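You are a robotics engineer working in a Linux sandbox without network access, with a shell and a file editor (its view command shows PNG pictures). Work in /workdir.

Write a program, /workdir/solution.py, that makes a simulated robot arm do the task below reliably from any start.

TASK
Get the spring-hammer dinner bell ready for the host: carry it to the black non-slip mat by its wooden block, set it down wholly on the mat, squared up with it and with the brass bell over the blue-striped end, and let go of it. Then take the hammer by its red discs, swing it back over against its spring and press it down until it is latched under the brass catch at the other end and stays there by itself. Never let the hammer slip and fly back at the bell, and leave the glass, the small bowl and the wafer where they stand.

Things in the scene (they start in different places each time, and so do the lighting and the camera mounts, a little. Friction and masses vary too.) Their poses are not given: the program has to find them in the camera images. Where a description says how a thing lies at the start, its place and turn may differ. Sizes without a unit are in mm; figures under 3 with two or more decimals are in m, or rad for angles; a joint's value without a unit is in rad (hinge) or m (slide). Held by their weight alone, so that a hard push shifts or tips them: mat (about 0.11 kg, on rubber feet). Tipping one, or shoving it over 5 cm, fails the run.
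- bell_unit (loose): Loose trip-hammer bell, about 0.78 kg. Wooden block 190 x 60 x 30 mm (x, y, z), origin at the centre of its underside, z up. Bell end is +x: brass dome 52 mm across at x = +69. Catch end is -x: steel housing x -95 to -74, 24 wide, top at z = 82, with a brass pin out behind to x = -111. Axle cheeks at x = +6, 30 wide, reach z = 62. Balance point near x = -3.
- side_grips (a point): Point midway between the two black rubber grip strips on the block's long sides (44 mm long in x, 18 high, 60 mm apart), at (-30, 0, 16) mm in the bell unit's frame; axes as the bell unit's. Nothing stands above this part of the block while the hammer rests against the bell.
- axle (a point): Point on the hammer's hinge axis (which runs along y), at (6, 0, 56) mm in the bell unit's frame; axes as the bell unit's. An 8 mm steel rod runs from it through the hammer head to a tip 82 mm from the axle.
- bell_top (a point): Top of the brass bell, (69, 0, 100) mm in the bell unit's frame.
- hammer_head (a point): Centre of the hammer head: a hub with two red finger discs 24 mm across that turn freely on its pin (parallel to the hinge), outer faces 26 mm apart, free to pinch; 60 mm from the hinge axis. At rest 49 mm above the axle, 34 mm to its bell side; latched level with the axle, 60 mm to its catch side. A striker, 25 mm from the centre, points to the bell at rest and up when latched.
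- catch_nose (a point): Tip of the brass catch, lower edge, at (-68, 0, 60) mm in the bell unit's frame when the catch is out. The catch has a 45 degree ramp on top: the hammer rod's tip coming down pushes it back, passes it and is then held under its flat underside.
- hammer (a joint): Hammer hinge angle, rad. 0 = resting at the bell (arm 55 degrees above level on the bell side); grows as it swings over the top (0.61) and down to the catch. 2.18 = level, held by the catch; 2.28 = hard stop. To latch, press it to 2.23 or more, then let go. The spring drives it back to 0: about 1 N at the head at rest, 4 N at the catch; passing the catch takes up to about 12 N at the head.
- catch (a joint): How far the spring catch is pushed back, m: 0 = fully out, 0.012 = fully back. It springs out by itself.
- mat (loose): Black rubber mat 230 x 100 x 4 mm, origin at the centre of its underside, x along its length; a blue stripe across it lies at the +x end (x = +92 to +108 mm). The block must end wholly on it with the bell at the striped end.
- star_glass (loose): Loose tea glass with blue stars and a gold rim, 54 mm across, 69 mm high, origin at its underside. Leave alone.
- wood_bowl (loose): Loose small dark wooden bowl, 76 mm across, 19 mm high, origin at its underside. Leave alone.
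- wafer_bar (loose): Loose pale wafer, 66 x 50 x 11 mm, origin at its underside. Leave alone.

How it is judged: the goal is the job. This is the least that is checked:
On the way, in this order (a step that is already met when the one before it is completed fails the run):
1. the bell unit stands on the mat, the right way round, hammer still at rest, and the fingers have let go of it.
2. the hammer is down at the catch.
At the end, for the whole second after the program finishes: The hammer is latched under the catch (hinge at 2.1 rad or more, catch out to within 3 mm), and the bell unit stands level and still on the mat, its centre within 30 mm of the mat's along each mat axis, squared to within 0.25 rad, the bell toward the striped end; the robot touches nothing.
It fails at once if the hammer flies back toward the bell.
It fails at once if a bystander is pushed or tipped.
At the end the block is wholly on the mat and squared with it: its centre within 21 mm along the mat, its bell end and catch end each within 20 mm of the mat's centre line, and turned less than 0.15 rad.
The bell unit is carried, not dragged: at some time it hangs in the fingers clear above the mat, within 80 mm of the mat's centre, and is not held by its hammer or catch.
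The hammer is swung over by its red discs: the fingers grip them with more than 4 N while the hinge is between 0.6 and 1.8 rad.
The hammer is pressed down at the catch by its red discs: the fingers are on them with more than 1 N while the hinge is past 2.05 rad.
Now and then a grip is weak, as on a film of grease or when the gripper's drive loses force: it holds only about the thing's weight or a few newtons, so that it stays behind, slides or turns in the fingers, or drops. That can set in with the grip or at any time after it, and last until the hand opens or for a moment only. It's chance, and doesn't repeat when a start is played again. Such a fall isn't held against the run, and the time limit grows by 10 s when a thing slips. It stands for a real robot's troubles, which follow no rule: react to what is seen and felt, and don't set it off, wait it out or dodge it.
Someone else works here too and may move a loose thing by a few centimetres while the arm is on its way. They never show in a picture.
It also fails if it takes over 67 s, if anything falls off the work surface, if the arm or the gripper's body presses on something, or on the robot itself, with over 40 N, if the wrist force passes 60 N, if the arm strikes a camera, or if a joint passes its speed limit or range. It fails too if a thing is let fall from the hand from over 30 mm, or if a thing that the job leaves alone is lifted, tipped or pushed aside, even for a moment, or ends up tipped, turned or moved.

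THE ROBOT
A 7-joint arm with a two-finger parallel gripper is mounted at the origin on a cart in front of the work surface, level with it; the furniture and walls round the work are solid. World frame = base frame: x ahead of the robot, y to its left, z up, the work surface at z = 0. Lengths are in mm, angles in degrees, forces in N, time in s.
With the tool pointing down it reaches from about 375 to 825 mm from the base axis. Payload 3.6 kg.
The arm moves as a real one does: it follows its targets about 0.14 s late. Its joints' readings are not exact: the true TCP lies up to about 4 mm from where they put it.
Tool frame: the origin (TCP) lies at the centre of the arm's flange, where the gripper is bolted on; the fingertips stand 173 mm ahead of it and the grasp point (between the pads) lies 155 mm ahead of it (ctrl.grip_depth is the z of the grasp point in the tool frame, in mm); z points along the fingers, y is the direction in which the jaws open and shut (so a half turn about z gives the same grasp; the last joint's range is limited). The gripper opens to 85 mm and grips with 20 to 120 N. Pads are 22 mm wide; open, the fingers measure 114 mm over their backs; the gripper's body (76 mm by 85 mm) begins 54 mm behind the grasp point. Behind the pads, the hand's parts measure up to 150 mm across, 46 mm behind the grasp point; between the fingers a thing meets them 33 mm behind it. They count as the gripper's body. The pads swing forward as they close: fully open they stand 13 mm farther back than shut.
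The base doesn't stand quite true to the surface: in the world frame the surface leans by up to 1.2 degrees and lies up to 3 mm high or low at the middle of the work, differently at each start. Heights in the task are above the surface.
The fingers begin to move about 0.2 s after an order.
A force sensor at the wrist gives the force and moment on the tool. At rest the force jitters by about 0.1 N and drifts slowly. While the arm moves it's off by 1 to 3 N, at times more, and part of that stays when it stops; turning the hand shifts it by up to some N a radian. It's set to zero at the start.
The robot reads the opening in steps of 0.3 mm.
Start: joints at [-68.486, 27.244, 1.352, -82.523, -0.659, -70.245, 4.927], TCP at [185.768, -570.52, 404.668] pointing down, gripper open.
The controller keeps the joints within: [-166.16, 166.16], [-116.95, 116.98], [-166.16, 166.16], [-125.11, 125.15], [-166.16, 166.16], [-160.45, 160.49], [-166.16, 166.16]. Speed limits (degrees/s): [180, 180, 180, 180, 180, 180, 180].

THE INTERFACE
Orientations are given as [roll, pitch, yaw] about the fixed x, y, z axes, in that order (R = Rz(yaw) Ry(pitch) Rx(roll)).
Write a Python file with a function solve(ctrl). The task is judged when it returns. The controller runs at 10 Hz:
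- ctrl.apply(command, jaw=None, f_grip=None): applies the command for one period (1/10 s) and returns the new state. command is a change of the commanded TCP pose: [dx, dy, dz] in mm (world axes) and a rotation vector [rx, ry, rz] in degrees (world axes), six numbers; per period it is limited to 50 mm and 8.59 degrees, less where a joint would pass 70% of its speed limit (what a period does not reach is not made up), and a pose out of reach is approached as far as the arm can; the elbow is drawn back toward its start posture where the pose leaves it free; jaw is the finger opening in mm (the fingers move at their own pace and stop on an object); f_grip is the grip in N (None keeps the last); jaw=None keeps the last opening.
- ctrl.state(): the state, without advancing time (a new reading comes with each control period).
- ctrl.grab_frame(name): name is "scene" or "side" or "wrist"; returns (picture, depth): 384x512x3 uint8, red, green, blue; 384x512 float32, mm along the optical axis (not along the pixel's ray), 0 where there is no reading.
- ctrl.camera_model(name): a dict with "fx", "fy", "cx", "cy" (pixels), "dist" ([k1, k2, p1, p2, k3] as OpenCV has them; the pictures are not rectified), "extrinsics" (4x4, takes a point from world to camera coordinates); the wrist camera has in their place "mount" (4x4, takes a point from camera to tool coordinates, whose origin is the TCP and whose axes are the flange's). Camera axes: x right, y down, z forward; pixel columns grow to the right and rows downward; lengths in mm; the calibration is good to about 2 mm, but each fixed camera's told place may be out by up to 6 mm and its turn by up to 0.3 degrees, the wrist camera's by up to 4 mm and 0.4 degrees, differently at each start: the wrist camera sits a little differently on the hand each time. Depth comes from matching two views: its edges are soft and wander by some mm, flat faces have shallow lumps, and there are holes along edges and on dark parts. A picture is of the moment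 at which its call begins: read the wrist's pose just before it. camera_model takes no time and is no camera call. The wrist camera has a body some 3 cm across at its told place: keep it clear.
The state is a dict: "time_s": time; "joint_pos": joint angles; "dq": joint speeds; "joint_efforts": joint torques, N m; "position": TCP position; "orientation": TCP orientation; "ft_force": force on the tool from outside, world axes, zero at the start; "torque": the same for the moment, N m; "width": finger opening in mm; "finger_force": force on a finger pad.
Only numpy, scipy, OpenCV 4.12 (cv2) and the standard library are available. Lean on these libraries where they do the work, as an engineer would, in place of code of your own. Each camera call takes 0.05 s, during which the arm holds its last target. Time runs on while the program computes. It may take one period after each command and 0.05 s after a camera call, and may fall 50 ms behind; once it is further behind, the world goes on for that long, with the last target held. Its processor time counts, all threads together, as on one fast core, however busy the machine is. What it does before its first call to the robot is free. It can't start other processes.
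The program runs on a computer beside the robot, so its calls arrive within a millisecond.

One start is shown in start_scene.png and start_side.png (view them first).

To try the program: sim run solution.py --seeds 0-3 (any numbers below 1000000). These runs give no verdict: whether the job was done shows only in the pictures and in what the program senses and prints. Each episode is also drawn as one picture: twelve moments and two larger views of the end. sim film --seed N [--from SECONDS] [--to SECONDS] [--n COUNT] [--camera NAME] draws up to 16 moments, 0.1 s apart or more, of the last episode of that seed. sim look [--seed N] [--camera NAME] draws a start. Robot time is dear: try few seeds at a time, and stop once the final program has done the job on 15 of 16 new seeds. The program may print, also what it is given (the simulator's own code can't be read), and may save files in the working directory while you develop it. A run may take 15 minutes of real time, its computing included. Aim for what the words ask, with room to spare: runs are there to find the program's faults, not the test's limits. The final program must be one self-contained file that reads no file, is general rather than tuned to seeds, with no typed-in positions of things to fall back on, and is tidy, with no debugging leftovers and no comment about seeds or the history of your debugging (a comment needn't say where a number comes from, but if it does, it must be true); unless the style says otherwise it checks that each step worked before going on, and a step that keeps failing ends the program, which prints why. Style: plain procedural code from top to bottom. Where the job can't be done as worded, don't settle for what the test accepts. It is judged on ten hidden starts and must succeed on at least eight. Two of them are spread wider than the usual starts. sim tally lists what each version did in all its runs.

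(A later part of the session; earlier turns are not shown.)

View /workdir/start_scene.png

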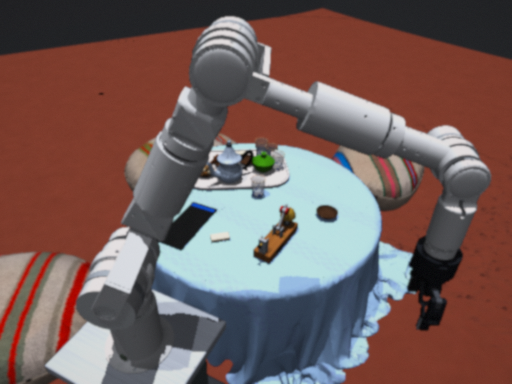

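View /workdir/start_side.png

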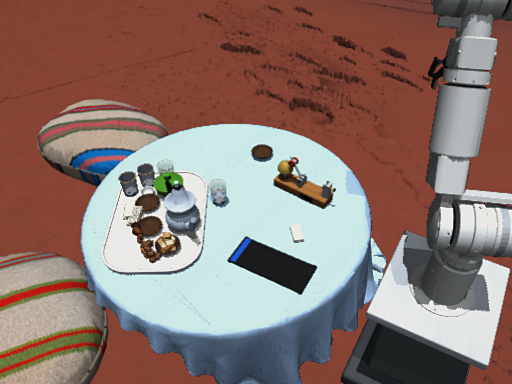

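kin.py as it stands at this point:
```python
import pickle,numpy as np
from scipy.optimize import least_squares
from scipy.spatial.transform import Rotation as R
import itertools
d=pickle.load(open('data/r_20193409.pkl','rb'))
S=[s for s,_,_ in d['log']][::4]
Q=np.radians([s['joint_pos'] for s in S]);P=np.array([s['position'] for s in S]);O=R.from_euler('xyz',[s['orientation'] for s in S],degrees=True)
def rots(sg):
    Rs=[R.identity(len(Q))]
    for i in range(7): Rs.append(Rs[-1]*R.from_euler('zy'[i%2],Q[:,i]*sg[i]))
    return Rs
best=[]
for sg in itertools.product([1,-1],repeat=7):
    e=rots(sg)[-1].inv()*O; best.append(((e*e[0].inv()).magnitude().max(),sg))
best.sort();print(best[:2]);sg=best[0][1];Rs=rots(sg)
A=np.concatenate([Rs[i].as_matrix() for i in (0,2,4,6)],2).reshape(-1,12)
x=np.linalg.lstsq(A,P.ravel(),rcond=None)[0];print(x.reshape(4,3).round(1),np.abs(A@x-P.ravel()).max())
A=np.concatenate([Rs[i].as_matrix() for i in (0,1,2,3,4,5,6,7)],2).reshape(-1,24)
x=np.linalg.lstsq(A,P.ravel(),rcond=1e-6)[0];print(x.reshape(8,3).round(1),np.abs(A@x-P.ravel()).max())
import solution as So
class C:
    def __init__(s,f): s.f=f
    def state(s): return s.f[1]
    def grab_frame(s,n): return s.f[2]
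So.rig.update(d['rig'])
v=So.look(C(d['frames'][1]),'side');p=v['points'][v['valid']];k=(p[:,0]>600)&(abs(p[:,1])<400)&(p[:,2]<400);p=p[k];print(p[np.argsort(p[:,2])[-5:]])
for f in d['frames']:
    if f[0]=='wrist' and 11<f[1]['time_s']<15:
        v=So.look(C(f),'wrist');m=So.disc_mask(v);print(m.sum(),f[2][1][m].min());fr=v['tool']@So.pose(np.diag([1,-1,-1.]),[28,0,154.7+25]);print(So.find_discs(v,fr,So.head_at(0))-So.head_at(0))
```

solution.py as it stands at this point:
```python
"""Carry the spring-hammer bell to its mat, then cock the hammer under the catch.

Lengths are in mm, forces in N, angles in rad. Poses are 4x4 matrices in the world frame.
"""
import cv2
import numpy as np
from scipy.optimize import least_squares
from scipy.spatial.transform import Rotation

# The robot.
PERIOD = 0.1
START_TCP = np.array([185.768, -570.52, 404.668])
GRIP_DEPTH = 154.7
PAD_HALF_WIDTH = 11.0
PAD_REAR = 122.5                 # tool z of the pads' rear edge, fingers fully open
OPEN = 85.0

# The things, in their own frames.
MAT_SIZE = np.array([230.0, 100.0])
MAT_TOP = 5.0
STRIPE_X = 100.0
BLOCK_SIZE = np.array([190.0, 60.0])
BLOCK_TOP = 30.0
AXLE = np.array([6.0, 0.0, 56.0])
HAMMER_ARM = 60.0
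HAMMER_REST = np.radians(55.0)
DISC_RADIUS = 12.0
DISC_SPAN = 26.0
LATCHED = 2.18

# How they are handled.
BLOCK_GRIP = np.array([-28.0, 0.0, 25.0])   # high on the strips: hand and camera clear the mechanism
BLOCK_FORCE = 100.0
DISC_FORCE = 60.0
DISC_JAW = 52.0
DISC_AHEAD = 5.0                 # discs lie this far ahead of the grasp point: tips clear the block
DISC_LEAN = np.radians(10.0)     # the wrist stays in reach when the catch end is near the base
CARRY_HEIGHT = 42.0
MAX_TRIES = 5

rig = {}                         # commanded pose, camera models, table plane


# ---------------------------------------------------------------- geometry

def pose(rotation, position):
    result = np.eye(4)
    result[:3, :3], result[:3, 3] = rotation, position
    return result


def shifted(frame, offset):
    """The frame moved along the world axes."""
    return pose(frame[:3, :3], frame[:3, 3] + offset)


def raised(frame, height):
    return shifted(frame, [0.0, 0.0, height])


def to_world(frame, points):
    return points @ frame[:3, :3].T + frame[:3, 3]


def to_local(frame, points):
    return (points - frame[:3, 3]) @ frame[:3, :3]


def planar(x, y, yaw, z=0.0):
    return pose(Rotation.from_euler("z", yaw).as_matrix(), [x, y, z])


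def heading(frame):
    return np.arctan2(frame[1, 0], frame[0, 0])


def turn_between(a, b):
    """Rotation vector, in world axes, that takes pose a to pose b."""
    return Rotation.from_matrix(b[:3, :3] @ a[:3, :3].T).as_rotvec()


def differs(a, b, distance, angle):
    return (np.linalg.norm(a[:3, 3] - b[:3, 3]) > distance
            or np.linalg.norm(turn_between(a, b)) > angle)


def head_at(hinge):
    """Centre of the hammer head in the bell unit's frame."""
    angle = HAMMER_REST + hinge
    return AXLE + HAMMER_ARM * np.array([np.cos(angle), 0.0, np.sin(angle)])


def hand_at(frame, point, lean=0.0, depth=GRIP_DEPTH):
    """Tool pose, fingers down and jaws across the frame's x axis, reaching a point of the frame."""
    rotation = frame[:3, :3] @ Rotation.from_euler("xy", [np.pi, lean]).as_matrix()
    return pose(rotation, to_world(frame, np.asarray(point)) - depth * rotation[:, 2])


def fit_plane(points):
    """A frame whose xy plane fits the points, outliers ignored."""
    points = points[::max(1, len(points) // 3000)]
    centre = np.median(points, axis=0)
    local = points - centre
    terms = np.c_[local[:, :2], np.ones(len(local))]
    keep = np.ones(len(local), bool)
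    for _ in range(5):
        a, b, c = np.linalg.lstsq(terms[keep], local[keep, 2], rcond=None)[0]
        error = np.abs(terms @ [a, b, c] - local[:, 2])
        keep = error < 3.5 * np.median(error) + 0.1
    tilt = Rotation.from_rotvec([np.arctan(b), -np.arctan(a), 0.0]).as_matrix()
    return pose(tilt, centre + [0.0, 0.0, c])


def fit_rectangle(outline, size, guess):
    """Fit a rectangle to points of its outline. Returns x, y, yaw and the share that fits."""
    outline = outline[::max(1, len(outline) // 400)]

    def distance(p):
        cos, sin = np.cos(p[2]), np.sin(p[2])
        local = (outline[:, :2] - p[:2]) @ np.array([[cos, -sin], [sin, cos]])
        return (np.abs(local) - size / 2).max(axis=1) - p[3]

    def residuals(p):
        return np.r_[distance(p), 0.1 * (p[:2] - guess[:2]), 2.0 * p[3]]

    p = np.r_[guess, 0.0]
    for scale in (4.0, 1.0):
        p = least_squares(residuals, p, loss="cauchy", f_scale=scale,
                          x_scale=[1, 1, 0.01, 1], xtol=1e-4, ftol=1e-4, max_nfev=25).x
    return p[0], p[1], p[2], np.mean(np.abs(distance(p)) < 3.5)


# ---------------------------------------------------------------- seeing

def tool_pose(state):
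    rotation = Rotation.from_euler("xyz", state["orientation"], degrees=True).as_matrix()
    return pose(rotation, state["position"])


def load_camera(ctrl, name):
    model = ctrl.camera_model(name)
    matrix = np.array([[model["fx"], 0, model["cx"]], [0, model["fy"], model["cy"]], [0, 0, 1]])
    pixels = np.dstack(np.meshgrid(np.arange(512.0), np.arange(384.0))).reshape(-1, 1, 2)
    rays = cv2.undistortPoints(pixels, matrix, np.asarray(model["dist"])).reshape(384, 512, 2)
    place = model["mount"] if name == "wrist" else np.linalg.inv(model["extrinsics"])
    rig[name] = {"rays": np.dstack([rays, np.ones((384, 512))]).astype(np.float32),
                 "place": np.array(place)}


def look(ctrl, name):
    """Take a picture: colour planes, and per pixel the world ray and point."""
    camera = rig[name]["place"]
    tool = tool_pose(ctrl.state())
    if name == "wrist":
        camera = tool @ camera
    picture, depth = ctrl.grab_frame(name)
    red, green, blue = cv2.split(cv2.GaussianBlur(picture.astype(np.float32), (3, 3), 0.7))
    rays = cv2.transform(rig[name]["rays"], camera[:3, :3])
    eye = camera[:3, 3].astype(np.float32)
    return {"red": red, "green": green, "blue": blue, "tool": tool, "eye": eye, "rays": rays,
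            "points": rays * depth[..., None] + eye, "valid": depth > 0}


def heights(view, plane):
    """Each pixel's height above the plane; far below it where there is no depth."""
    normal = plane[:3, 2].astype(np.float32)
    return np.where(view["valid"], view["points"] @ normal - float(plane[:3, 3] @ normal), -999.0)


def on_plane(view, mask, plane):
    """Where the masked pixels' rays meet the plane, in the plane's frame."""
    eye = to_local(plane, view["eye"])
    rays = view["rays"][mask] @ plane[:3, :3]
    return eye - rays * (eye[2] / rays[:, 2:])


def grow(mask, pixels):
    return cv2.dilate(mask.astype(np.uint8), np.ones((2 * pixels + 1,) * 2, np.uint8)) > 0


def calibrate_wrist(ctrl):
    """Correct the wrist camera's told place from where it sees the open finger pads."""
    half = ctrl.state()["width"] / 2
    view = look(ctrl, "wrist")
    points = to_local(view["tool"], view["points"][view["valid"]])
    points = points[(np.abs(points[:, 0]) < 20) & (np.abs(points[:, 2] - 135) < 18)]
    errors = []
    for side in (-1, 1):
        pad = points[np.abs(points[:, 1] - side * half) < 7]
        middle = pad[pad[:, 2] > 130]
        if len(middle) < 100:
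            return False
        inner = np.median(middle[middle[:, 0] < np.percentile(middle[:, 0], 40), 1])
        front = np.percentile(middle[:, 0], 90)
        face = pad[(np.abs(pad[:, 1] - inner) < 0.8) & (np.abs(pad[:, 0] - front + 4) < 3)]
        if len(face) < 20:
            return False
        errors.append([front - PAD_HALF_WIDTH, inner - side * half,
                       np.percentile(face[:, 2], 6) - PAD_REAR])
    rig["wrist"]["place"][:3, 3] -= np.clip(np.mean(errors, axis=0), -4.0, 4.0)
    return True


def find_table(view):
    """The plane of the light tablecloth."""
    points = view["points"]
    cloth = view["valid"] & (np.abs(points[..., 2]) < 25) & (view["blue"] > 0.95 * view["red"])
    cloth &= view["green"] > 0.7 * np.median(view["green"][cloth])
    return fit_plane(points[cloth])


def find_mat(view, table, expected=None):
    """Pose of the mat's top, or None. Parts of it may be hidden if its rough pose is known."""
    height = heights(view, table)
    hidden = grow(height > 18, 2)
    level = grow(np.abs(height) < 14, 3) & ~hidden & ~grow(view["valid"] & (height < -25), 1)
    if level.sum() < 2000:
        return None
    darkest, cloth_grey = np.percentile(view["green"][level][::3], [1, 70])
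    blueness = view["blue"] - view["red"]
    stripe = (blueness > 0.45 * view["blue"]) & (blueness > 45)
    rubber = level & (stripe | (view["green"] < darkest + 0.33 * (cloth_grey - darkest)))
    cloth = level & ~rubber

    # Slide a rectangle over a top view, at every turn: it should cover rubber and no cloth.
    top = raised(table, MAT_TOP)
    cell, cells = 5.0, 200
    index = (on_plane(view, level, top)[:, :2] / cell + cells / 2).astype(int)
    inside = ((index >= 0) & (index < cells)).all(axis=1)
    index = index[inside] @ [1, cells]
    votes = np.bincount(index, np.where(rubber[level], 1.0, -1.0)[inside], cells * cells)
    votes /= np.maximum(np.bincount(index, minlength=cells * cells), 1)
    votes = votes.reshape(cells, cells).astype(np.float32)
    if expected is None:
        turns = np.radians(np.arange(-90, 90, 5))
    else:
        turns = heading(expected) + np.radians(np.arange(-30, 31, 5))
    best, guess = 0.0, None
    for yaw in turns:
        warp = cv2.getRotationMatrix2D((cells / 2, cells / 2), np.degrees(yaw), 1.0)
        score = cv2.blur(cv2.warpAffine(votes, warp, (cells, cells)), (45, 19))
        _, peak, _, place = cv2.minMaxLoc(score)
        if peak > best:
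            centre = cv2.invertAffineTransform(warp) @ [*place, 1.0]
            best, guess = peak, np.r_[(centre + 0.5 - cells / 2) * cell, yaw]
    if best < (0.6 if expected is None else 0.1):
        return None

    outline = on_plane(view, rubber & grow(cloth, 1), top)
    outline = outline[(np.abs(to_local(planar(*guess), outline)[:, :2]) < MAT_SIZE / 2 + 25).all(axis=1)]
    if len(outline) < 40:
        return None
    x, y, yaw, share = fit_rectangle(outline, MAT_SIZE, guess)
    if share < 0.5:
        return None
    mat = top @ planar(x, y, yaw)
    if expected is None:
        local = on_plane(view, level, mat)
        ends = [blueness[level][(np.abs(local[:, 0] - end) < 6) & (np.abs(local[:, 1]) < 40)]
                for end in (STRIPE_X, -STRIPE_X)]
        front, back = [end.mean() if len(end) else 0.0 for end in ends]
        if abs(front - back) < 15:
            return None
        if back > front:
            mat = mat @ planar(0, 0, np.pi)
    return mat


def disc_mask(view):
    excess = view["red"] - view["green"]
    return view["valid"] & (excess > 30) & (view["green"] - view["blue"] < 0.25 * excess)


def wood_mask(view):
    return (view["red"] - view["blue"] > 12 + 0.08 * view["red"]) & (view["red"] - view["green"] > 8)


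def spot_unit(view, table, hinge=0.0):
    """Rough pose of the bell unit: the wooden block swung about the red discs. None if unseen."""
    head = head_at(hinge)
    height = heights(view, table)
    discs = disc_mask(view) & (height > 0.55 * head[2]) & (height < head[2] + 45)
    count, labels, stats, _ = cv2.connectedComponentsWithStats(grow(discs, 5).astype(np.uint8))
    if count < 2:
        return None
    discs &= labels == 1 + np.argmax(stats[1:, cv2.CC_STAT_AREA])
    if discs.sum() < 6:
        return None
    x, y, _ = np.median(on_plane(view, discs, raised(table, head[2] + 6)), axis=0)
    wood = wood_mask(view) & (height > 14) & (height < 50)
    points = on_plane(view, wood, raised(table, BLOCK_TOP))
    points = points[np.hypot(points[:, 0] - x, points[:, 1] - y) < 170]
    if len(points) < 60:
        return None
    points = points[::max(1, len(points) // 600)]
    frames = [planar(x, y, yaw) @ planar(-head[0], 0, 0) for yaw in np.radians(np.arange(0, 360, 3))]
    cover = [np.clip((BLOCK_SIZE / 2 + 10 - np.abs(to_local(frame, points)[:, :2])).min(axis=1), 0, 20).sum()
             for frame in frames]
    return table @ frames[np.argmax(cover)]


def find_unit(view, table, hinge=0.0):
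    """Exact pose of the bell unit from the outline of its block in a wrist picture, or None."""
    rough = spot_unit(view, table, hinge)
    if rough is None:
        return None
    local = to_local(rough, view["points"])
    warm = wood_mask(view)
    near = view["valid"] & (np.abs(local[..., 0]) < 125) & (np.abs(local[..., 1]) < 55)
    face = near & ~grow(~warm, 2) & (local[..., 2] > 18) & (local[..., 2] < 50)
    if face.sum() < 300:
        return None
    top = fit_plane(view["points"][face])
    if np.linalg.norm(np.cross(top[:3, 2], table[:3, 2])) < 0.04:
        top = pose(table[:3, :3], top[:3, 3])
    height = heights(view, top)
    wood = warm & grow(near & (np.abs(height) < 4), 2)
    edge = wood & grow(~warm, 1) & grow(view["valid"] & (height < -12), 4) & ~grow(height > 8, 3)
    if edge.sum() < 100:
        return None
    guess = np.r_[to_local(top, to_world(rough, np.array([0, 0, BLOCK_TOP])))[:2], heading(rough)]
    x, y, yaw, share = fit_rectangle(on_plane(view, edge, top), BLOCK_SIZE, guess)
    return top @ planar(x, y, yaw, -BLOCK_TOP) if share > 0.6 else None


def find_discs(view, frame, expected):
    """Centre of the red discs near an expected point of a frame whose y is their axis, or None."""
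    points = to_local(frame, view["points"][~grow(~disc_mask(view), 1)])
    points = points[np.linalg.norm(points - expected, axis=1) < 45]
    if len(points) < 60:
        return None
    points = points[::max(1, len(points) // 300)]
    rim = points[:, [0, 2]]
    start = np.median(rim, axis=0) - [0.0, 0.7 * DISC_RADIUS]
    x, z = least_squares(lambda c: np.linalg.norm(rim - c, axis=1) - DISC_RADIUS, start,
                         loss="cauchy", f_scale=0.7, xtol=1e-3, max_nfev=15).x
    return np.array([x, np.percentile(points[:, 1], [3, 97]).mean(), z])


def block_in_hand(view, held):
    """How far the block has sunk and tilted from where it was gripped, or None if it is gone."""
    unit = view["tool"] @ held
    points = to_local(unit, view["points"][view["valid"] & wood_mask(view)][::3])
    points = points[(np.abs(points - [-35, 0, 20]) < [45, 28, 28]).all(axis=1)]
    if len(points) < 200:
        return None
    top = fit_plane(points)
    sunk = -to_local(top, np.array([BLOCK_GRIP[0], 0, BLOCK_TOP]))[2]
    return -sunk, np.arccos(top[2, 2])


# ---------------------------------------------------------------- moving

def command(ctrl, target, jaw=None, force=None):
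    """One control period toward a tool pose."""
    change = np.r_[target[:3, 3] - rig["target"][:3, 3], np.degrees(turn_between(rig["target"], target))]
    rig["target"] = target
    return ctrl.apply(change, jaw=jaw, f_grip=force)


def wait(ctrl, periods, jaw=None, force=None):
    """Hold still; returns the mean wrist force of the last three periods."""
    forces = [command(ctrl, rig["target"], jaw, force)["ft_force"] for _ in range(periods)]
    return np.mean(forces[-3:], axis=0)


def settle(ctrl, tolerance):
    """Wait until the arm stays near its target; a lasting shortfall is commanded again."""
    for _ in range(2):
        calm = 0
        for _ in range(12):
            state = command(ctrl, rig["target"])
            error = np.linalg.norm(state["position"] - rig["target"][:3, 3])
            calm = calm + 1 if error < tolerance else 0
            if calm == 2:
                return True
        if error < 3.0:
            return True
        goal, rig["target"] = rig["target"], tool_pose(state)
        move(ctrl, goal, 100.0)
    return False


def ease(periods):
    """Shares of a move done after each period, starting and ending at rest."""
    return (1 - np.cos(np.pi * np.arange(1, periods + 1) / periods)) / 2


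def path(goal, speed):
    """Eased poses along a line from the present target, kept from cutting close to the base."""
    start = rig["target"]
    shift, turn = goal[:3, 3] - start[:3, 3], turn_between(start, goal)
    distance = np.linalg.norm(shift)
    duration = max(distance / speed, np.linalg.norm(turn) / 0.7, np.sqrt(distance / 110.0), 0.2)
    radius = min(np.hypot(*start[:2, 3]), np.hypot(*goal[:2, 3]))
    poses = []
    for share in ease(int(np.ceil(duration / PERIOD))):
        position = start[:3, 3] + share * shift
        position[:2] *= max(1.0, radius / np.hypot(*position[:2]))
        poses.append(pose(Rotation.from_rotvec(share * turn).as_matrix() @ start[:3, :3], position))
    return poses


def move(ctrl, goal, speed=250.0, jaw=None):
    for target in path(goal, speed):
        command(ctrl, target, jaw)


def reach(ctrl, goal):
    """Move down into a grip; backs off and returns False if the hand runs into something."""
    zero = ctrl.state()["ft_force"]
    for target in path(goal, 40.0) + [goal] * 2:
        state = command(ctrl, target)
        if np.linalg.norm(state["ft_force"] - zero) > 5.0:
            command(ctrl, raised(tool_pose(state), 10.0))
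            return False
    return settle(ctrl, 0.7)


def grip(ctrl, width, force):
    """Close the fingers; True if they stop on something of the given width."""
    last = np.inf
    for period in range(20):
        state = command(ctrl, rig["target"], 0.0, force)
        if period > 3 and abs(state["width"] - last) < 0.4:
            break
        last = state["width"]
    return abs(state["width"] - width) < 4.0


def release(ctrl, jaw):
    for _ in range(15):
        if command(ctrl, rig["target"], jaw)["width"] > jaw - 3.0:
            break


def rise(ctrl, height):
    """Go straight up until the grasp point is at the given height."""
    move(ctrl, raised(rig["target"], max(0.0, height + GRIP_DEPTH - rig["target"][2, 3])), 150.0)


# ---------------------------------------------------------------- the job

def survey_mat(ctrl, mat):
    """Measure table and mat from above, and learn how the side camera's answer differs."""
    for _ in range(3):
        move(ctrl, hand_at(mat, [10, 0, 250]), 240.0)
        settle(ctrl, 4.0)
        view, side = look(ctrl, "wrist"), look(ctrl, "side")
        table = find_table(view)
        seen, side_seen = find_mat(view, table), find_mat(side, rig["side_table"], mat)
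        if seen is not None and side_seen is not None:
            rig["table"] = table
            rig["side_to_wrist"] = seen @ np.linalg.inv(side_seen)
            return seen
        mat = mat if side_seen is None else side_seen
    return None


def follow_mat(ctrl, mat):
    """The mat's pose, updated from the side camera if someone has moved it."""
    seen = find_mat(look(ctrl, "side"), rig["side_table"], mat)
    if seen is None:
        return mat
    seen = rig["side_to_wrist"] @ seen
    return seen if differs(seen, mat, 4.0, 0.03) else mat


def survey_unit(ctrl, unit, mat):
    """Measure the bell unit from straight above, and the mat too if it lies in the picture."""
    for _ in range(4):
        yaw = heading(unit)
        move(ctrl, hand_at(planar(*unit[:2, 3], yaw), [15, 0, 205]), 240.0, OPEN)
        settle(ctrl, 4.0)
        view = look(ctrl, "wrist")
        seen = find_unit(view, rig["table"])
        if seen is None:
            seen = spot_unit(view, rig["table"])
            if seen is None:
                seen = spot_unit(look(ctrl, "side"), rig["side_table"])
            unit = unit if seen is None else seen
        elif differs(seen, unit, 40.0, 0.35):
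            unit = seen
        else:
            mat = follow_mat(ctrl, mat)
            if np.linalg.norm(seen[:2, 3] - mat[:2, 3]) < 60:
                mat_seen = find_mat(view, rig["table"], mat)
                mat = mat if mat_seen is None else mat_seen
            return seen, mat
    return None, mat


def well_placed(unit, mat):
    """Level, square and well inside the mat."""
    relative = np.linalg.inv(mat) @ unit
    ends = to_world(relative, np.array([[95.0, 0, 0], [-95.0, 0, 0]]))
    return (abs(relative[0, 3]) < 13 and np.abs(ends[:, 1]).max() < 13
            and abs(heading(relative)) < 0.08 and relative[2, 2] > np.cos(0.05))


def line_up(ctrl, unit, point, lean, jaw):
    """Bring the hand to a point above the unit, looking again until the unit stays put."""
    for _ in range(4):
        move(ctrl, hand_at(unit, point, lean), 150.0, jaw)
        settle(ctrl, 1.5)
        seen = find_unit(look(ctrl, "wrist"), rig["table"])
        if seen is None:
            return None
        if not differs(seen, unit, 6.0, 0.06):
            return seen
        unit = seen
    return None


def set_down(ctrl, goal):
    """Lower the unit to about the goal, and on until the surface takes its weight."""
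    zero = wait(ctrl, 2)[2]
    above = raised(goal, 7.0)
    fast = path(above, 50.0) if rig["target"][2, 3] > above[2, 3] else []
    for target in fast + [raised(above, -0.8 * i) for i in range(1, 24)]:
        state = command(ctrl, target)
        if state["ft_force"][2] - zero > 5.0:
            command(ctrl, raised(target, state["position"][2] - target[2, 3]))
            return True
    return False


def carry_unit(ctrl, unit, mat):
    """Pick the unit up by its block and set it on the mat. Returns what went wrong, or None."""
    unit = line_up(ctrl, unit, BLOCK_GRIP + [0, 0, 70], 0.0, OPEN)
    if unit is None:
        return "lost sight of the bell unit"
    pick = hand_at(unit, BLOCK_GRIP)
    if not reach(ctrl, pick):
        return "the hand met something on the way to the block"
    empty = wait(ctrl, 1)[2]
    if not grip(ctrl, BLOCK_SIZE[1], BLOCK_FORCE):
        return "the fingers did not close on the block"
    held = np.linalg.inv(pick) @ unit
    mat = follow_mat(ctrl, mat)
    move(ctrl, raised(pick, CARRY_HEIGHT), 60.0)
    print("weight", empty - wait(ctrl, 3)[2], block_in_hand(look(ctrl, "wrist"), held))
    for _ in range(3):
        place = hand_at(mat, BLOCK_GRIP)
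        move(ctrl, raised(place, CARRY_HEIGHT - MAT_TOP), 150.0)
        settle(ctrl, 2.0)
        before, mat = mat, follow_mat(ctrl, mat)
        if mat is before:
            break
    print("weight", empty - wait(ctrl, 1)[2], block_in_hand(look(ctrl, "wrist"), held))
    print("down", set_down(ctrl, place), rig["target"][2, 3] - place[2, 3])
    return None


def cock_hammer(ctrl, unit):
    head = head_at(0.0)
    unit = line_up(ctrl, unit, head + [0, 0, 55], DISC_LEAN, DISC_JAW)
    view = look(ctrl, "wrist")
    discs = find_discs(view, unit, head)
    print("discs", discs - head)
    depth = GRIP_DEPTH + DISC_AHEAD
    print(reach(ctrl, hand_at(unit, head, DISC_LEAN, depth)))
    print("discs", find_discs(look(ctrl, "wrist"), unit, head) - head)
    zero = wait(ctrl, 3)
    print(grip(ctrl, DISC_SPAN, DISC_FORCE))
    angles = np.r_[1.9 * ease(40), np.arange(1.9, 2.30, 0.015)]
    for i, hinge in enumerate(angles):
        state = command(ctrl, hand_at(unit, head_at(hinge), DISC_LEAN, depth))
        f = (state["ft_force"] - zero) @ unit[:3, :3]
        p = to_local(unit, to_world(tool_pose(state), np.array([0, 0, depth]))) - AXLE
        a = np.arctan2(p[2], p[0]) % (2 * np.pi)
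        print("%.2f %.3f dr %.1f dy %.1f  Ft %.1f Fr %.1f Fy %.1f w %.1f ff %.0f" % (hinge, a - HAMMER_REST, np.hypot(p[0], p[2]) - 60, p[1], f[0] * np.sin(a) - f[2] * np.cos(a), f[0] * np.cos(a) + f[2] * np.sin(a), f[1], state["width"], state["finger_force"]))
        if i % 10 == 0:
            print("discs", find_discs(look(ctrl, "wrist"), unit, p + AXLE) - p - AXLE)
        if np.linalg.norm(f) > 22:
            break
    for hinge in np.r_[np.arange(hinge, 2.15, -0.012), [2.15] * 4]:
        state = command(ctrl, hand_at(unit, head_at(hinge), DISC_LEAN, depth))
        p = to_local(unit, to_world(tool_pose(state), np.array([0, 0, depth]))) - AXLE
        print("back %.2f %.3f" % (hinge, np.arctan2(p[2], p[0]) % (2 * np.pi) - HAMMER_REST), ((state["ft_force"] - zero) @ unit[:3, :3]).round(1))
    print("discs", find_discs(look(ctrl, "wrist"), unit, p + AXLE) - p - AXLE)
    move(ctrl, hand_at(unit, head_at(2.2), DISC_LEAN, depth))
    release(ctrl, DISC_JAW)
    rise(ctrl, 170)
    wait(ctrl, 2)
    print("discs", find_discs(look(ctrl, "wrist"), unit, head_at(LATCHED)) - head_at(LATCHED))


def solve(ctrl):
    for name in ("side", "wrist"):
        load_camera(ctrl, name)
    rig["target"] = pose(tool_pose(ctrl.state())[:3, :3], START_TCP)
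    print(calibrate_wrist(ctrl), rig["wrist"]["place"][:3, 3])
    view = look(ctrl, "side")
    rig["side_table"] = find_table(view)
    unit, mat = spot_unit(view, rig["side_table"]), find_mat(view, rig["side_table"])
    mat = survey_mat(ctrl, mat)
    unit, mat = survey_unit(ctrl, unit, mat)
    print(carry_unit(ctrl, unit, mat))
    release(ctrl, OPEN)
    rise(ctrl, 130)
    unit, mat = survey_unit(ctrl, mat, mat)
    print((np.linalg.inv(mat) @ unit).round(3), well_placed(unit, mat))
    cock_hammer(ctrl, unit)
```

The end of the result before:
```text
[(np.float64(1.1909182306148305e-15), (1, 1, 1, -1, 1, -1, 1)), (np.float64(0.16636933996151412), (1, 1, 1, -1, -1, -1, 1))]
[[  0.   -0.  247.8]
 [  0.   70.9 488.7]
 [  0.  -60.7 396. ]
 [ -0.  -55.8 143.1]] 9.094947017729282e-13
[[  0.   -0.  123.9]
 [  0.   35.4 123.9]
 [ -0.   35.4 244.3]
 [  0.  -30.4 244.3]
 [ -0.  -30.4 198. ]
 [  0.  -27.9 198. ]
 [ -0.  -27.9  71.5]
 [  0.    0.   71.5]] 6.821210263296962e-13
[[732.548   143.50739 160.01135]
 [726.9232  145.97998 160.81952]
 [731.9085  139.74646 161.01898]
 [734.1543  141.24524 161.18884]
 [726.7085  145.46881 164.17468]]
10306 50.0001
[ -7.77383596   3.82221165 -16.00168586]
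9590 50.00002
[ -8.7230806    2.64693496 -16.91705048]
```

```bash
cd /workdir; cat > cap.py <<'E'
import numpy as np
ns={}
exec(open('/workdir/solution.py').read(),ns);globals().update({k:v for k,v in ns.items() if k!='solve'})
def solve(ctrl):
    np.set_printoptions(precision=1,suppress=True,linewidth=200)
    rig["target"] = pose(tool_pose(ctrl.state())[:3, :3], START_TCP)
    f=planar(0,0,np.radians(-72))
    for r in (440,415,400,385,370,355,400,440):
        g=hand_at(f,[r,0,30]);move(ctrl,g,150.);wait(ctrl,5);s=ctrl.state()
        print(r,to_local(f,s['position']),np.degrees(turn_between(g,tool_pose(s)))@f[:3,:3],s['joint_pos'])
E
sim run cap.py --seeds 0
```

```text
seed 0: ran (10.7 s)
  peaks (forces smoothed over 0.04 s; joint_speed as a share of its limit): {'wrist_N': 0.92, 'joint_speed': 0.18}
  printed:
    440 [439.8  -0.  184.7] [-0.2 -0.3 -0.3] [ -62.8   30.5   -4.1 -119.8    3.7  -29.5    2.8]
    415 [414.9  -0.  184.7] [-0.2 -0.3 -0.3] [ -60.8   29.3   -6.1 -122.9    5.9  -27.7    0.9]
    400 [400.   -0.  184.8] [-0.2 -0.4 -0.3] [ -58.2   29.1   -9.2 -124.2    9.3  -26.9   -2.2]
    385 [385.1   0.1 184.9] [-0.2 -0.4 -0.3] [ -53.4   29.8  -15.  -124.7   16.   -26.8   -8.5]
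    370 [370.    0.1 184.7] [-0.2 -0.4 -0.3] [ -48.    31.3  -22.1 -124.9   24.3  -27.5  -16.6]
    355 [355.    0.  184.7] [-0.2 -0.4 -0.3] [ -42.3   33.4  -29.8 -124.9   33.7  -29.1  -25.7]
    400 [399.9  -0.  184.7] [-0.2 -0.4 -0.3] [ -43.8   36.3  -29.7 -118.6   32.3  -32.7  -24.1]
    440 [440.9   0.2 183.8] [-0.3 -0.3 -0.3] [ -46.2   38.4  -27.8 -113.1   29.5  -35.3  -21.1]
seed 0 drawn, picture: /workdir/pics/film_8_0.png
1 run
```

```bash
cd /workdir; python3 - <<'E'
import numpy as np
from scipy.spatial.transform import Rotation as R
q=np.radians([-68.486, 27.244, 1.352, -82.523, -0.659, -70.245, 4.927])*[1,1,1,-1,1,-1,1]
import pickle
def fk(q):
    r=R.identity()
    for i in range(7): r=r*R.from_euler('zy'[i%2],q[i])
    return r
s=pickle.load(open('data/r_20193409.pkl','rb'))['log'][5][0]
e=fk(np.radians(s['joint_pos'])*[1,1,1,-1,1,-1,1]).inv()*R.from_euler('xyz',s['orientation'],degrees=True)
print((fk(q)*e).as_euler('xyz',degrees=True))
E
python3 - <<'E'
s=open('/workdir/solution.py').read()
def rep(a,b):
    global s
    assert s.count(a)==1,a
    s=s.replace(a,b)
def cut(a,b,new):
    global s
    i=s.index(a);j=s.index(b) if b else len(s);s=s[:i]+new+s[j:]
rep('''START_TCP = np.array([185.768, -570.52, 404.668])
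''','''START_TCP = np.array([185.768, -570.52, 404.668])
START_YAW = np.radians(-71.99)
''')
rep("BLOCK_FORCE = 100.0\n","TOUCH_FORCE = 25.0\nBLOCK_FORCE = 90.0\n")
rep("LATCHED = 2.18\n","LATCHED = 2.18\nPRESSED = 2.255\n")
rep("MAX_TRIES = 5\n","MAX_TRIES = 4\n")
cut("def find_mat(","def disc_mask(",'''def find_mat(view, table, expected=None):
    """Pose of the mat's top, or None. Parts of it may be hidden if its rough pose is known."""
    height = heights(view, table)
    hidden = grow(height > 18, 2) | grow(view["valid"] & (height < -25), 1)
    level = grow(np.abs(height) < 14, 3) & ~hidden
    top = raised(table, MAT_TOP)
    points = on_plane(view, level, top)
    if expected is not None:
        near = np.linalg.norm(points - to_local(top, expected[:3, 3]), axis=1) < 200
        level[level], points = near, points[near]
    if len(points) < 1000:
        return None
    grey = view["green"]
    darkest, cloth_grey = np.percentile(grey[level][::3], [1, 80])
    blueness = view["blue"] - view["red"]
    stripe = (blueness > 0.45 * view["blue"]) & (blueness > 45)
    dark = grey < darkest + 0.3 * (cloth_grey - darkest)

    # Slide a rectangle over a top view, at every turn: it should cover rubber and no cloth.
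    cell, cells = 5.0, 200
    index = (points[:, :2] / cell + cells / 2).astype(int)
    inside = ((index >= 0) & (index < cells)).all(axis=1)
    index = index[inside] @ [1, cells]
    votes = np.bincount(index, np.where((dark | stripe)[level], 1.0, -1.0)[inside], cells * cells)
    votes /= np.maximum(np.bincount(index, minlength=cells * cells), 1)
    votes = votes.reshape(cells, cells).astype(np.float32)
    if expected is None:
        turns = np.radians(np.arange(-90, 90, 5))
    else:
        turns = heading(expected) + np.radians(np.arange(-30, 31, 5))
    best, guess = 0.0, None
    for yaw in turns:
        warp = cv2.getRotationMatrix2D((cells / 2, cells / 2), np.degrees(yaw), 1.0)
        score = cv2.blur(cv2.warpAffine(votes, warp, (cells, cells)), (45, 19))
        _, peak, _, place = cv2.minMaxLoc(score)
        if peak > best:
            centre = cv2.invertAffineTransform(warp) @ [*place, 1.0]
            best, guess = peak, np.r_[(centre + 0.5 - cells / 2) * cell, yaw]
    if best < (0.6 if expected is None else 0.1):
        return None

    # Fit the outline, with a threshold just above the rubber's own grey so shadows count as cloth.
    beyond = (np.abs(to_local(planar(*guess), points)[:, :2]) - MAT_SIZE / 2).max(axis=1)
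    sample = grey[level][(beyond < 0) & dark[level]]
    if len(sample) < 30:
        return None
    rubber = stripe | (grey < np.percentile(sample, 75) + 0.15 * (cloth_grey - darkest))
    outline = points[(rubber & grow(level & ~rubber, 1))[level] & (np.abs(beyond) < 25)]
    if len(outline) < 40:
        return None
    x, y, yaw, share = fit_rectangle(outline, MAT_SIZE, guess)
    if share < 0.5:
        return None
    if expected is None:
        local = to_local(planar(x, y, yaw), points)
        ends = [blueness[level][(np.abs(local[:, 0] - end) < 6) & (np.abs(local[:, 1]) < 40)]
                for end in (STRIPE_X, -STRIPE_X)]
        front, back = [end.mean() if len(end) else 0.0 for end in ends]
        if abs(front - back) < 15:
            return None
        if back > front:
            yaw += np.pi
    return top @ planar(x, y, yaw)


''')
rep('''    return view["valid"] & (excess > 30) & (view["green"] - view["blue"] < 0.25 * excess)''',
'''    return (excess > 25) & (view["green"] - view["blue"] < 0.25 * excess)''')
rep('''view["points"][~grow(~disc_mask(view), 1)])''','''view["points"][view["valid"] & ~grow(~disc_mask(view), 1)])''')
cut("def block_in_hand(","# ---------------------------------------------------------------- moving",'''def unit_stays(view, unit):
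    """Whether the resting hammer's discs show where they should. Works too close for depth."""
    head = unit @ planar(head_at(0.0)[0], 0, 0, head_at(0.0)[2] + 4)
    discs = disc_mask(view) & (~view["valid"] | (heights(view, unit) > 70))
    points = on_plane(view, ~grow(~discs, 2), head)
    points = points[np.linalg.norm(points, axis=1) < 80]
    return len(points) > 30 and np.linalg.norm(np.percentile(points, [5, 95], axis=0).mean(axis=0)) < 9


def unit_in_hand(view, held):
    """The unit's pose in the tool frame, corrected for sinking and tilting; None if it is gone."""
    pivot = np.array([BLOCK_GRIP[0], 0.0, BLOCK_TOP])
    points = to_local(view["tool"] @ held, view["points"][view["valid"] & wood_mask(view)][::3])
    points = points[(np.abs(points - pivot) < [40, 28, 20]).all(axis=1)]
    if len(points) < 200:
        return None
    top = fit_plane(points)
    on_top = pivot - to_local(top, pivot)[2] * top[:3, 2]
    return held @ pose(top[:3, :3], on_top - top[:3, :3] @ pivot)


def find_obstacles(view, table, unit=None):
    """Points of things that stand on the table, other than the bell unit."""
    height = heights(view, table)
    points = view["points"][~grow((height < 14) | (height > 150), 3)][::5]
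    if unit is not None:
        points = points[(np.abs(to_local(unit, points)[:, :2]) > [135, 55]).any(axis=1)]
    return points


''')
cut("def path(","def move(",'''def path(start, goal, speed, period=PERIOD):
    """Eased poses along a line, kept from cutting close to the base."""
    shift, turn = goal[:3, 3] - start[:3, 3], turn_between(start, goal)
    distance = np.linalg.norm(shift)
    duration = max(distance / speed, np.linalg.norm(turn) / 0.55, np.sqrt(distance / 110.0), 0.2)
    radius = min(np.hypot(*start[:2, 3]), np.hypot(*goal[:2, 3]))
    poses = []
    for share in ease(int(np.ceil(duration / period))):
        position = start[:3, 3] + share * shift
        position[:2] *= max(1.0, radius / np.hypot(*position[:2]))
        poses.append(pose(Rotation.from_rotvec(share * turn).as_matrix() @ start[:3, :3], position))
    return poses


''')
rep("PERIOD = 0.1\n","PERIOD = 0.1\nWATCHED_PERIOD = 0.15            # a control period and a picture\n")
cut("def move(","def release(",'''def move(ctrl, goal, speed, jaw=None):
    for target in path(rig["target"], goal, speed):
        command(ctrl, target, jaw)


def reach(ctrl, goal, unit):
    """Move down into a grip; backs off and returns False if the unit moves or is bumped."""
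    zero = ctrl.state()["ft_force"]
    for target in path(rig["target"], goal, 40.0, WATCHED_PERIOD) + [goal]:
        state = command(ctrl, target)
        if np.linalg.norm(state["ft_force"] - zero) > 5.0 or not unit_stays(look(ctrl, "wrist"), unit):
            command(ctrl, raised(tool_pose(state), 10.0))
            return False
    return settle(ctrl, 0.7)


def grip(ctrl, width, force):
    """Close the fingers gently, then squeeze; True if they stop on something of the given width."""
    zero = ctrl.state()["ft_force"][2]
    for _ in range(12):
        state = command(ctrl, rig["target"], 0.0, TOUCH_FORCE)
        if state["finger_force"] > 10.0 or state["width"] < width - 1.0:
            break
    for _ in range(4):
        # The pads swing forward as they squeeze; the hand gives way.
        give = np.clip(0.02 * (state["ft_force"][2] - zero), 0.0, 0.4)
        state = command(ctrl, raised(rig["target"], give), 0.0, force)
    return abs(state["width"] - width) < 4.0


''')
cut("def survey_mat(",None,'''def survey_mat(ctrl, mat):
    """Measure table and mat from above, and learn how the side camera's answer differs."""
    for _ in range(MAX_TRIES):
        move(ctrl, hand_at(mat, [10, 0, 250]), TRAVEL_SPEED)
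        settle(ctrl, 4.0)
        view, side = look(ctrl, "wrist"), look(ctrl, "side")
        table = find_table(view)
        seen, side_seen = find_mat(view, table, mat), find_mat(side, rig["side_table"], mat)
        if seen is not None and side_seen is not None and not differs(seen, side_seen, 25.0, 0.1):
            rig["table"] = table
            rig["side_to_wrist"] = seen @ np.linalg.inv(side_seen)
            rig["mat_view"] = view
            return seen
        mat = mat if side_seen is None else side_seen
    return None


def follow_mat(ctrl, mat):
    """The mat's pose: the same one, unless the side camera shows that it has been moved."""
    seen = find_mat(look(ctrl, "side"), rig["side_table"], mat)
    if seen is None:
        return mat
    seen = rig["side_to_wrist"] @ seen
    return seen if differs(seen, mat, 6.0, 0.05) else mat


def survey_unit(ctrl, unit, mat):
    """Measure the bell unit from above, and the mat if it lies under it. The unit is None if lost."""
    for _ in range(MAX_TRIES):
        move(ctrl, hand_at(planar(*unit[:2, 3], heading(unit)), [15, 0, 205]), TRAVEL_SPEED, OPEN)
        settle(ctrl, 4.0)
        view = look(ctrl, "wrist")
        seen = find_unit(view, rig["table"])
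        if seen is not None and np.linalg.norm(seen[:2, 3] - unit[:2, 3]) < 50:
            under = np.linalg.norm(seen[:2, 3] - mat[:2, 3]) < 60
            mat_seen = find_mat(view, rig["table"], mat) if under else None
            if not under and "obstacles" not in rig:
                rig["obstacles"] = np.vstack([find_obstacles(each, rig["table"], seen)
                                              for each in (rig["mat_view"], view)])
            return seen, follow_mat(ctrl, mat) if mat_seen is None else mat_seen
        if seen is None:
            seen = spot_unit(view, rig["table"])
        if seen is None:
            seen = spot_unit(look(ctrl, "side"), rig["side_table"])
        unit = unit if seen is None else seen
    return None, mat


def well_placed(unit, mat, margin):
    """Whether the unit is level and square, its ends within the margin of where they belong."""
    relative = np.linalg.inv(mat) @ unit
    ends = to_world(relative, np.outer([0.5, -0.5], [BLOCK_SIZE[0], 0, 0]))
    return (abs(relative[0, 3]) < margin and np.abs(ends[:, 1]).max() < margin
            and abs(heading(relative)) < margin / 150 and relative[2, 2] > np.cos(0.06))


def line_up(ctrl, unit, point, lean, jaw):
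    """Bring the hand to a point above the unit, looking again until the unit stays put."""
    for _ in range(MAX_TRIES):
        move(ctrl, hand_at(unit, point, lean), 150.0, jaw)
        settle(ctrl, 1.5)
        view = look(ctrl, "wrist")
        seen = find_unit(view, rig["table"])
        if seen is None:
            break
        if not differs(seen, unit, 6.0, 0.06):
            return seen, view
        unit = seen
    return None, None


def carry_height(unit, mat):
    """How high the block must hang to clear whatever stands between here and the mat."""
    height = CARRY_HEIGHT
    points = rig.get("obstacles", np.empty((0, 3)))
    for frame in path(unit, mat, 150.0):
        local = to_local(frame, points)
        below = local[(np.abs(local[:, :2]) < [112, 45]).all(axis=1), 2]
        if len(below) > 10:
            height = max(height, below.max() + 25)
    return height


def move_load(ctrl, goal, speed, held, weightless):
    """Move the held unit to a goal, watching it. Stops early if it shifts in the fingers.

    Returns its pose in the tool frame (None if it is lost) and whether it stayed firm.
    """
    targets = path(rig["target"], goal @ np.linalg.inv(held), speed, WATCHED_PERIOD)
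    for target in targets + targets[-1:] * 2:
        state = command(ctrl, target)
        now = unit_in_hand(look(ctrl, "wrist"), held)
        if now is None or state["width"] < BLOCK_SIZE[1] - 8:
            return None, False
        if differs(now, held, 5.0, 0.07):
            return now, False
    if weightless - ctrl.state()["ft_force"][2] < 3.5:
        return now, False
    return now, True


def set_down(ctrl, goal, held, weightless):
    """Lower the unit toward the goal until the surface takes its weight. True if it does."""
    for _ in range(3):
        held, firm = move_load(ctrl, raised(goal, 7.0), 50.0, held, weightless)
        if held is None:
            return False
        if firm or ctrl.state()["ft_force"][2] > weightless - 2.0:
            break
    for _ in range(25):
        state = ctrl.state()
        if state["ft_force"][2] > weightless - 2.0:
            command(ctrl, raised(rig["target"], state["position"][2] - rig["target"][2, 3]))
            return True
        command(ctrl, raised(rig["target"], -0.7))
    return False


def carry_unit(ctrl, unit, mat):
    """Pick the unit up by its block and set it on the mat.

    Returns what went wrong (None if nothing), about where the unit is now, and the mat's pose.
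    """
    home, _ = line_up(ctrl, unit, BLOCK_GRIP + [0, 0, 70], 0.0, OPEN)
    if home is None:
        return "lost sight of the bell unit", unit, mat
    if not reach(ctrl, hand_at(home, BLOCK_GRIP), home):
        return "the bell unit moved or was in the way of the fingers", home, mat
    weightless = ctrl.state()["ft_force"][2]
    closed = grip(ctrl, BLOCK_SIZE[1], BLOCK_FORCE)
    held = unit_in_hand(look(ctrl, "wrist"), np.linalg.inv(rig["target"]) @ home)
    if not closed or held is None:
        return "the fingers did not close on the block", home, mat

    mat = follow_mat(ctrl, mat)
    height = carry_height(home, mat)
    gripped = held
    held, firm = move_load(ctrl, raised(home, height), 60.0, held, weightless)
    lifted = firm
    for _ in range(MAX_TRIES):
        if not firm:
            break
        held, firm = move_load(ctrl, raised(mat, height - MAT_TOP), CARRY_SPEED, held, weightless)
        if firm:
            aimed, mat = mat, follow_mat(ctrl, mat)
            if mat is aimed:
                break

    # A unit that shifts in the fingers goes to the nearer of the two places known to be free.
    goal = mat
    if held is not None and not firm:
        here = (rig["target"] @ held)[:2, 3]
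        if not lifted or np.linalg.norm(here - home[:2, 3]) < 0.6 * np.linalg.norm(here - mat[:2, 3]):
            goal = home
        for _ in range(MAX_TRIES):
            if held is None or np.linalg.norm((rig["target"] @ held)[:2, 3] - goal[:2, 3]) < 10:
                break
            held, _ = move_load(ctrl, raised(goal, height), CARRY_SPEED, held, weightless)
    if held is None or not set_down(ctrl, goal, held, weightless):
        return "the bell unit slipped out of the fingers", tool_pose(ctrl.state()) @ gripped, mat
    return None if goal is mat else "the bell unit slipped in the fingers", goal, mat


def swing_step(ctrl, swing, hinge):
    """Move the gripped head to a hinge angle, yielding to forces that do not turn the hammer.

    Returns the angle reached, the force against the swing, and the discs' slip in the pads.
    """
    unit = swing["unit"]
    state = command(ctrl, hand_at(unit, head_at(hinge) + swing["give"] - swing["slip"], DISC_LEAN, DISC_DEPTH))
    pads = to_local(unit, to_world(tool_pose(state), np.array([0.0, 0.0, DISC_DEPTH])))
    discs = find_discs(look(ctrl, "wrist"), unit, pads + swing["seat"])
    if discs is not None:
        if swing["fresh"]:
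            swing["seat"], swing["fresh"] = discs - pads, False
        swing["slip"] += 0.5 * ((discs - pads - swing["seat"]) * [1, 0, 1] - swing["slip"])
    arm = pads + swing["slip"] - swing["give"] - AXLE
    angle = np.pi / 2 + np.arctan2(-arm[0], arm[2])
    radial = np.array([np.cos(angle), 0.0, np.sin(angle)])
    force = (state["ft_force"] - swing["zero"]) @ unit[:3, :3]
    excess = np.array([force @ radial, force[1]])
    excess -= np.clip(excess, -1.5, 1.5)
    swing["give"] += np.clip(0.025 * (excess[0] * radial + [0.0, excess[1], 0.0]), -0.4, 0.4)
    swing["give"] = np.clip(swing["give"], -4.0, 4.0)
    slip = np.inf if discs is None else np.linalg.norm(swing["slip"])
    print("  %.2f %.3f Ft %.1f Fr %.1f Fy %.1f ff %.0f" % (hinge, angle - HAMMER_REST, force[0] * radial[2] - force[2] * radial[0], force @ radial, force[1], state["finger_force"]), swing["give"].round(1), swing["slip"].round(1))  # DEBUG
    return angle - HAMMER_REST, force[0] * radial[2] - force[2] * radial[0], slip


def press_and_test(ctrl, swing, hinge):
    """Press the hammer past the catch, then ease it up. Returns whether it holds, and its angle."""
    springs = []
    for goal in np.arange(hinge, 2.36, 0.025):
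        hinge, force, slip = swing_step(ctrl, swing, goal)
        if hinge > 2.2:
            springs.append(force)
        if hinge > PRESSED or force > 20.0 or slip > MAX_SLIP:
            break
    if hinge < 2.21:
        return False, hinge
    # Once the catch takes over, the spring no longer pushes on the fingers.
    for goal in np.arange(hinge, 2.06, -0.018):
        hinge, force, _ = swing_step(ctrl, swing, goal)
        if hinge < 2.21 and force < min(min(springs) - 2.0, 1.0):
            swing_step(ctrl, swing, hinge + 0.01)
            return True, hinge
    return False, hinge


def cock_hammer(ctrl, unit, mat):
    """Swing the hammer over by its discs and latch it. Returns what went wrong, or None."""
    head = head_at(0.0)
    unit, view = line_up(ctrl, unit, head + [0, 0, 55], DISC_LEAN, DISC_JAW)
    discs = None if unit is None else find_discs(view, unit, head)
    if discs is None or np.linalg.norm(discs - head) > 10:
        return "lost sight of the hammer"
    if not well_placed(unit, mat, 16.0):
        return "the bell unit was moved on the mat"
    unit = shifted(unit, unit[:3, :3] @ (discs - head))
    if not reach(ctrl, hand_at(unit, head, DISC_LEAN, DISC_DEPTH), unit):
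        return "the hammer moved or was in the way of the fingers"
    zero = wait(ctrl, 2)
    if not grip(ctrl, DISC_SPAN, DISC_FORCE):
        return "the fingers did not close on the discs"

    pads = to_local(unit, to_world(rig["target"], np.array([0.0, 0.0, DISC_DEPTH])))
    swing = {"unit": unit, "zero": zero, "give": pads - head, "slip": np.zeros(3),
             "seat": np.zeros(3), "fresh": True}
    for goal in CATCH_NEAR * ease(26):
        hinge, _, slip = swing_step(ctrl, swing, goal)
        if slip > MAX_SLIP:
            break
    else:
        latched, hinge = press_and_test(ctrl, swing, goal)
        if latched:
            return None

    # The hammer is never let go on the way: it is walked back to the bell first.
    for share in ease(max(4, int(8 * hinge))):
        swing_step(ctrl, swing, hinge * (1 - share))
    wait(ctrl, 3)
    return "the hammer slipped in the fingers or the catch did not hold it"


def solve(ctrl):
    for name in ("side", "wrist"):
        load_camera(ctrl, name)
    rig["target"] = hand_at(planar(0, 0, START_YAW), START_TCP, depth=0.0)
    if not any(calibrate_wrist(ctrl) for _ in range(MAX_TRIES)):
        print("Stopped: the wrist camera does not show the finger pads.")
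        return

    # Find both things roughly with the side camera, then exactly with the wrist camera.
    for _ in range(MAX_TRIES):
        view = look(ctrl, "side")
        rig["side_table"] = find_table(view)
        unit, mat = spot_unit(view, rig["side_table"]), find_mat(view, rig["side_table"])
        if unit is not None and mat is not None:
            break
    else:
        print("Stopped: the side camera does not show both the bell unit and the mat.")
        return
    mat = survey_mat(ctrl, mat)
    if mat is None:
        print("Stopped: the mat could not be measured from above.")
        return

    # Look, and do the step that is due: carry the unit to the mat, or cock the hammer.
    carries = swings = 0
    trouble = None
    while True:
        unit, mat = survey_unit(ctrl, unit, mat)
        if unit is None:
            print("Stopped: no upright bell unit in sight.")
            return
        print("unit on mat", ctrl.state()["time_s"], (np.linalg.inv(mat) @ unit)[:3, 3].round(1), round(heading(np.linalg.inv(mat) @ unit), 3))  # DEBUG
        placed = carries > 0 and well_placed(unit, mat, 13.0)
        if (swings if placed else carries) == MAX_TRIES:
            print(f"Stopped after {MAX_TRIES} tries: {trouble or 'the unit does not stay square on the mat'}.")
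            return
        if placed:
            swings += 1
            trouble = cock_hammer(ctrl, unit, mat)
            release(ctrl, DISC_JAW)
        else:
            carries += 1
            trouble, unit, mat = carry_unit(ctrl, unit, mat)
            release(ctrl, OPEN)
        rise(ctrl, 150.0)
        if trouble:
            print(f"Trying again: {trouble}.")
        elif placed:
            break

    # Check the result from above, with the hand clear.
    move(ctrl, hand_at(unit, [15, 0, 205]), TRAVEL_SPEED, OPEN)
    settle(ctrl, 4.0)
    view = look(ctrl, "wrist")
    unit = find_unit(view, rig["table"], LATCHED)
    discs = None if unit is None else find_discs(view, unit, head_at(LATCHED))
    if discs is None or np.linalg.norm(discs - head_at(LATCHED)) > 6:
        print("Stopped: the hammer is not seen under the catch.")
        return
    seen = find_mat(view, rig["table"], mat)
    mat = mat if seen is None else seen
    if not well_placed(unit, mat, 19.0):
        print("Stopped: the hammer is latched, but the unit has shifted on the mat.")
        return
    x, y, _ = to_local(mat, unit[:3, 3])
    turn = np.degrees(heading(np.linalg.inv(mat) @ unit))
    print(f"Done: hammer latched; block {x:.1f} mm along, {y:.1f} mm across, {turn:.1f} degrees off the mat's centre.")
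''')
rep("DISC_AHEAD = 5.0                 # discs lie this far ahead of the grasp point: tips clear the block\n","DISC_DEPTH = GRIP_DEPTH + 5.0    # discs ahead of the grasp point: the fingertips clear the block\n")
rep("CARRY_HEIGHT = 42.0\n","CATCH_NEAR = 1.9                 # hinge angle from which the hammer is pressed slowly\nMAX_SLIP = 3.0\nCARRY_HEIGHT = 42.0\nCARRY_SPEED = 150.0\nTRAVEL_SPEED = 240.0\n")
open('/workdir/solution.py','w').write(s)
E
cat > t6.py <<'E'
import pickle,sys,numpy as np,solution as S,time
np.set_printoptions(precision=2,suppress=True,linewidth=200)
d=pickle.load(open('data/r_20193409.pkl','rb'));S.rig.update(d['rig'])
class C:
    def __init__(s,f): s.f=f
    def state(s): return s.f[1]
    def grab_frame(s,n): return s.f[2]
def sh(T): return None if T is None else np.r_[T[:3,3],np.degrees(S.heading(T)),np.degrees(T[:2,2])]
mat=None;u=None
for f in d['frames'][1:]:
    v=S.look(C(f),f[0]);t=S.rig['table' if f[0]=='wrist' else 'side_table']
    m=S.find_mat(v,t,mat);mat=m if mat is None else mat
    if f[0]=='wrist' and not 11<f[1]['time_s']<15:
        uu=S.find_unit(v,t);u=u if uu is None else uu
    print(f[0],round(f[1]['time_s'],2),sh(m),sh(u),f[0]=='wrist' and u is not None and S.unit_stays(v,u))
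E
python3 t6.py
```

```text
[ 1.79998314e+02  4.17817186e-03 -7.19647310e+01]
side 0.05 [466.48 130.68  -1.9   22.74   0.35  -0.66] None False
wrist 3.5 [468.74 127.53   6.52  22.49   0.16  -0.89] None False
side 3.55 [465.89 129.    -1.91  23.49   0.35  -0.66] None False
wrist 5.7 None [ 580.55 -241.43   -1.83   -8.71    0.16   -0.89] True
side 5.75 [466.49 130.66  -1.9   22.75   0.35  -0.66] [ 580.55 -241.43   -1.83   -8.71    0.16   -0.89] False
wrist 7.2 None [ 580.8  -242.73   -2.02   -8.61    0.16   -0.89] True
side 10.15 [466.48 130.68  -1.9   22.74   0.35  -0.66] [ 580.8  -242.73   -2.02   -8.61    0.16   -0.89] False
wrist 11.2 None [ 580.8  -242.73   -2.02   -8.61    0.16   -0.89] False
side 13.95 [465.54 130.75  -1.89  22.27   0.35  -0.66] [ 580.8  -242.73   -2.02   -8.61    0.16   -0.89] False
wrist 14.1 None [ 580.8  -242.73   -2.02   -8.61    0.16   -0.89] False
wrist 18.45 [468.72 126.48   6.5   22.46   0.16  -0.89] [467.85 128.66   7.02  22.4    0.16  -0.89] True
side 18.5 [466.06 130.59  -1.9   22.71   0.35  -0.66] [467.85 128.66   7.02  22.4    0.16  -0.89] False
wrist 19.65 [468.81 126.2    6.5   22.27   0.16  -0.89] [468.95 128.95   6.88  22.33   0.16  -0.89] True
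wrist 19.7 [468.79 126.21   6.5   22.26   0.16  -0.89] [468.89 128.96   6.86  22.36   0.16  -0.89] True
wrist 21.45 [469.37 126.2    6.5   22.22   0.16  -0.89] [468.55 128.31   6.64  22.47   0.16  -0.89] True
wrist 22.4 [469.49 126.23   6.5   22.25   0.16  -0.89] [467.99 128.     6.33  22.47   0.16  -0.89] True
wrist 23.45 [469.26 126.08   6.5   22.3    0.16  -0.89] [ 525.85  151.84    6.43 -157.59    0.16   -0.89] True
wrist 24.5 [474.43 127.87   6.51  22.37   0.16  -0.89] [ 483.78  134.1     6.67 -157.64    0.16   -0.89] True
wrist 25.55 [450.18 117.62   6.42  22.35   0.16  -0.89] [ 475.53  130.2     6.68 -157.6     0.16   -0.89] True
wrist 26.6 [468.76 125.19   6.48  22.33   0.16  -0.89] [ 481.82  132.59    6.62 -157.62    0.16   -0.89] True
wrist 27.65 [469.34 125.38   6.48  22.33   0.16  -0.89] [ 486.23  134.37    6.61 -157.6     0.16   -0.89] True
wrist 28.7 [455.77 120.39   6.44  22.14   0.16  -0.89] [ 492.89  137.64    6.61 -157.85    0.16   -0.89] False
wrist 30.95 [455.44 121.26   6.46  22.12   0.16  -0.89] [ 490.84  137.85    6.81 -157.91    0.16   -0.89] False
wrist 32.8 [468.15 126.98   6.51  22.33   0.16  -0.89] [ 466.94  129.16    6.87 -157.8     0.16   -0.89] False
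```

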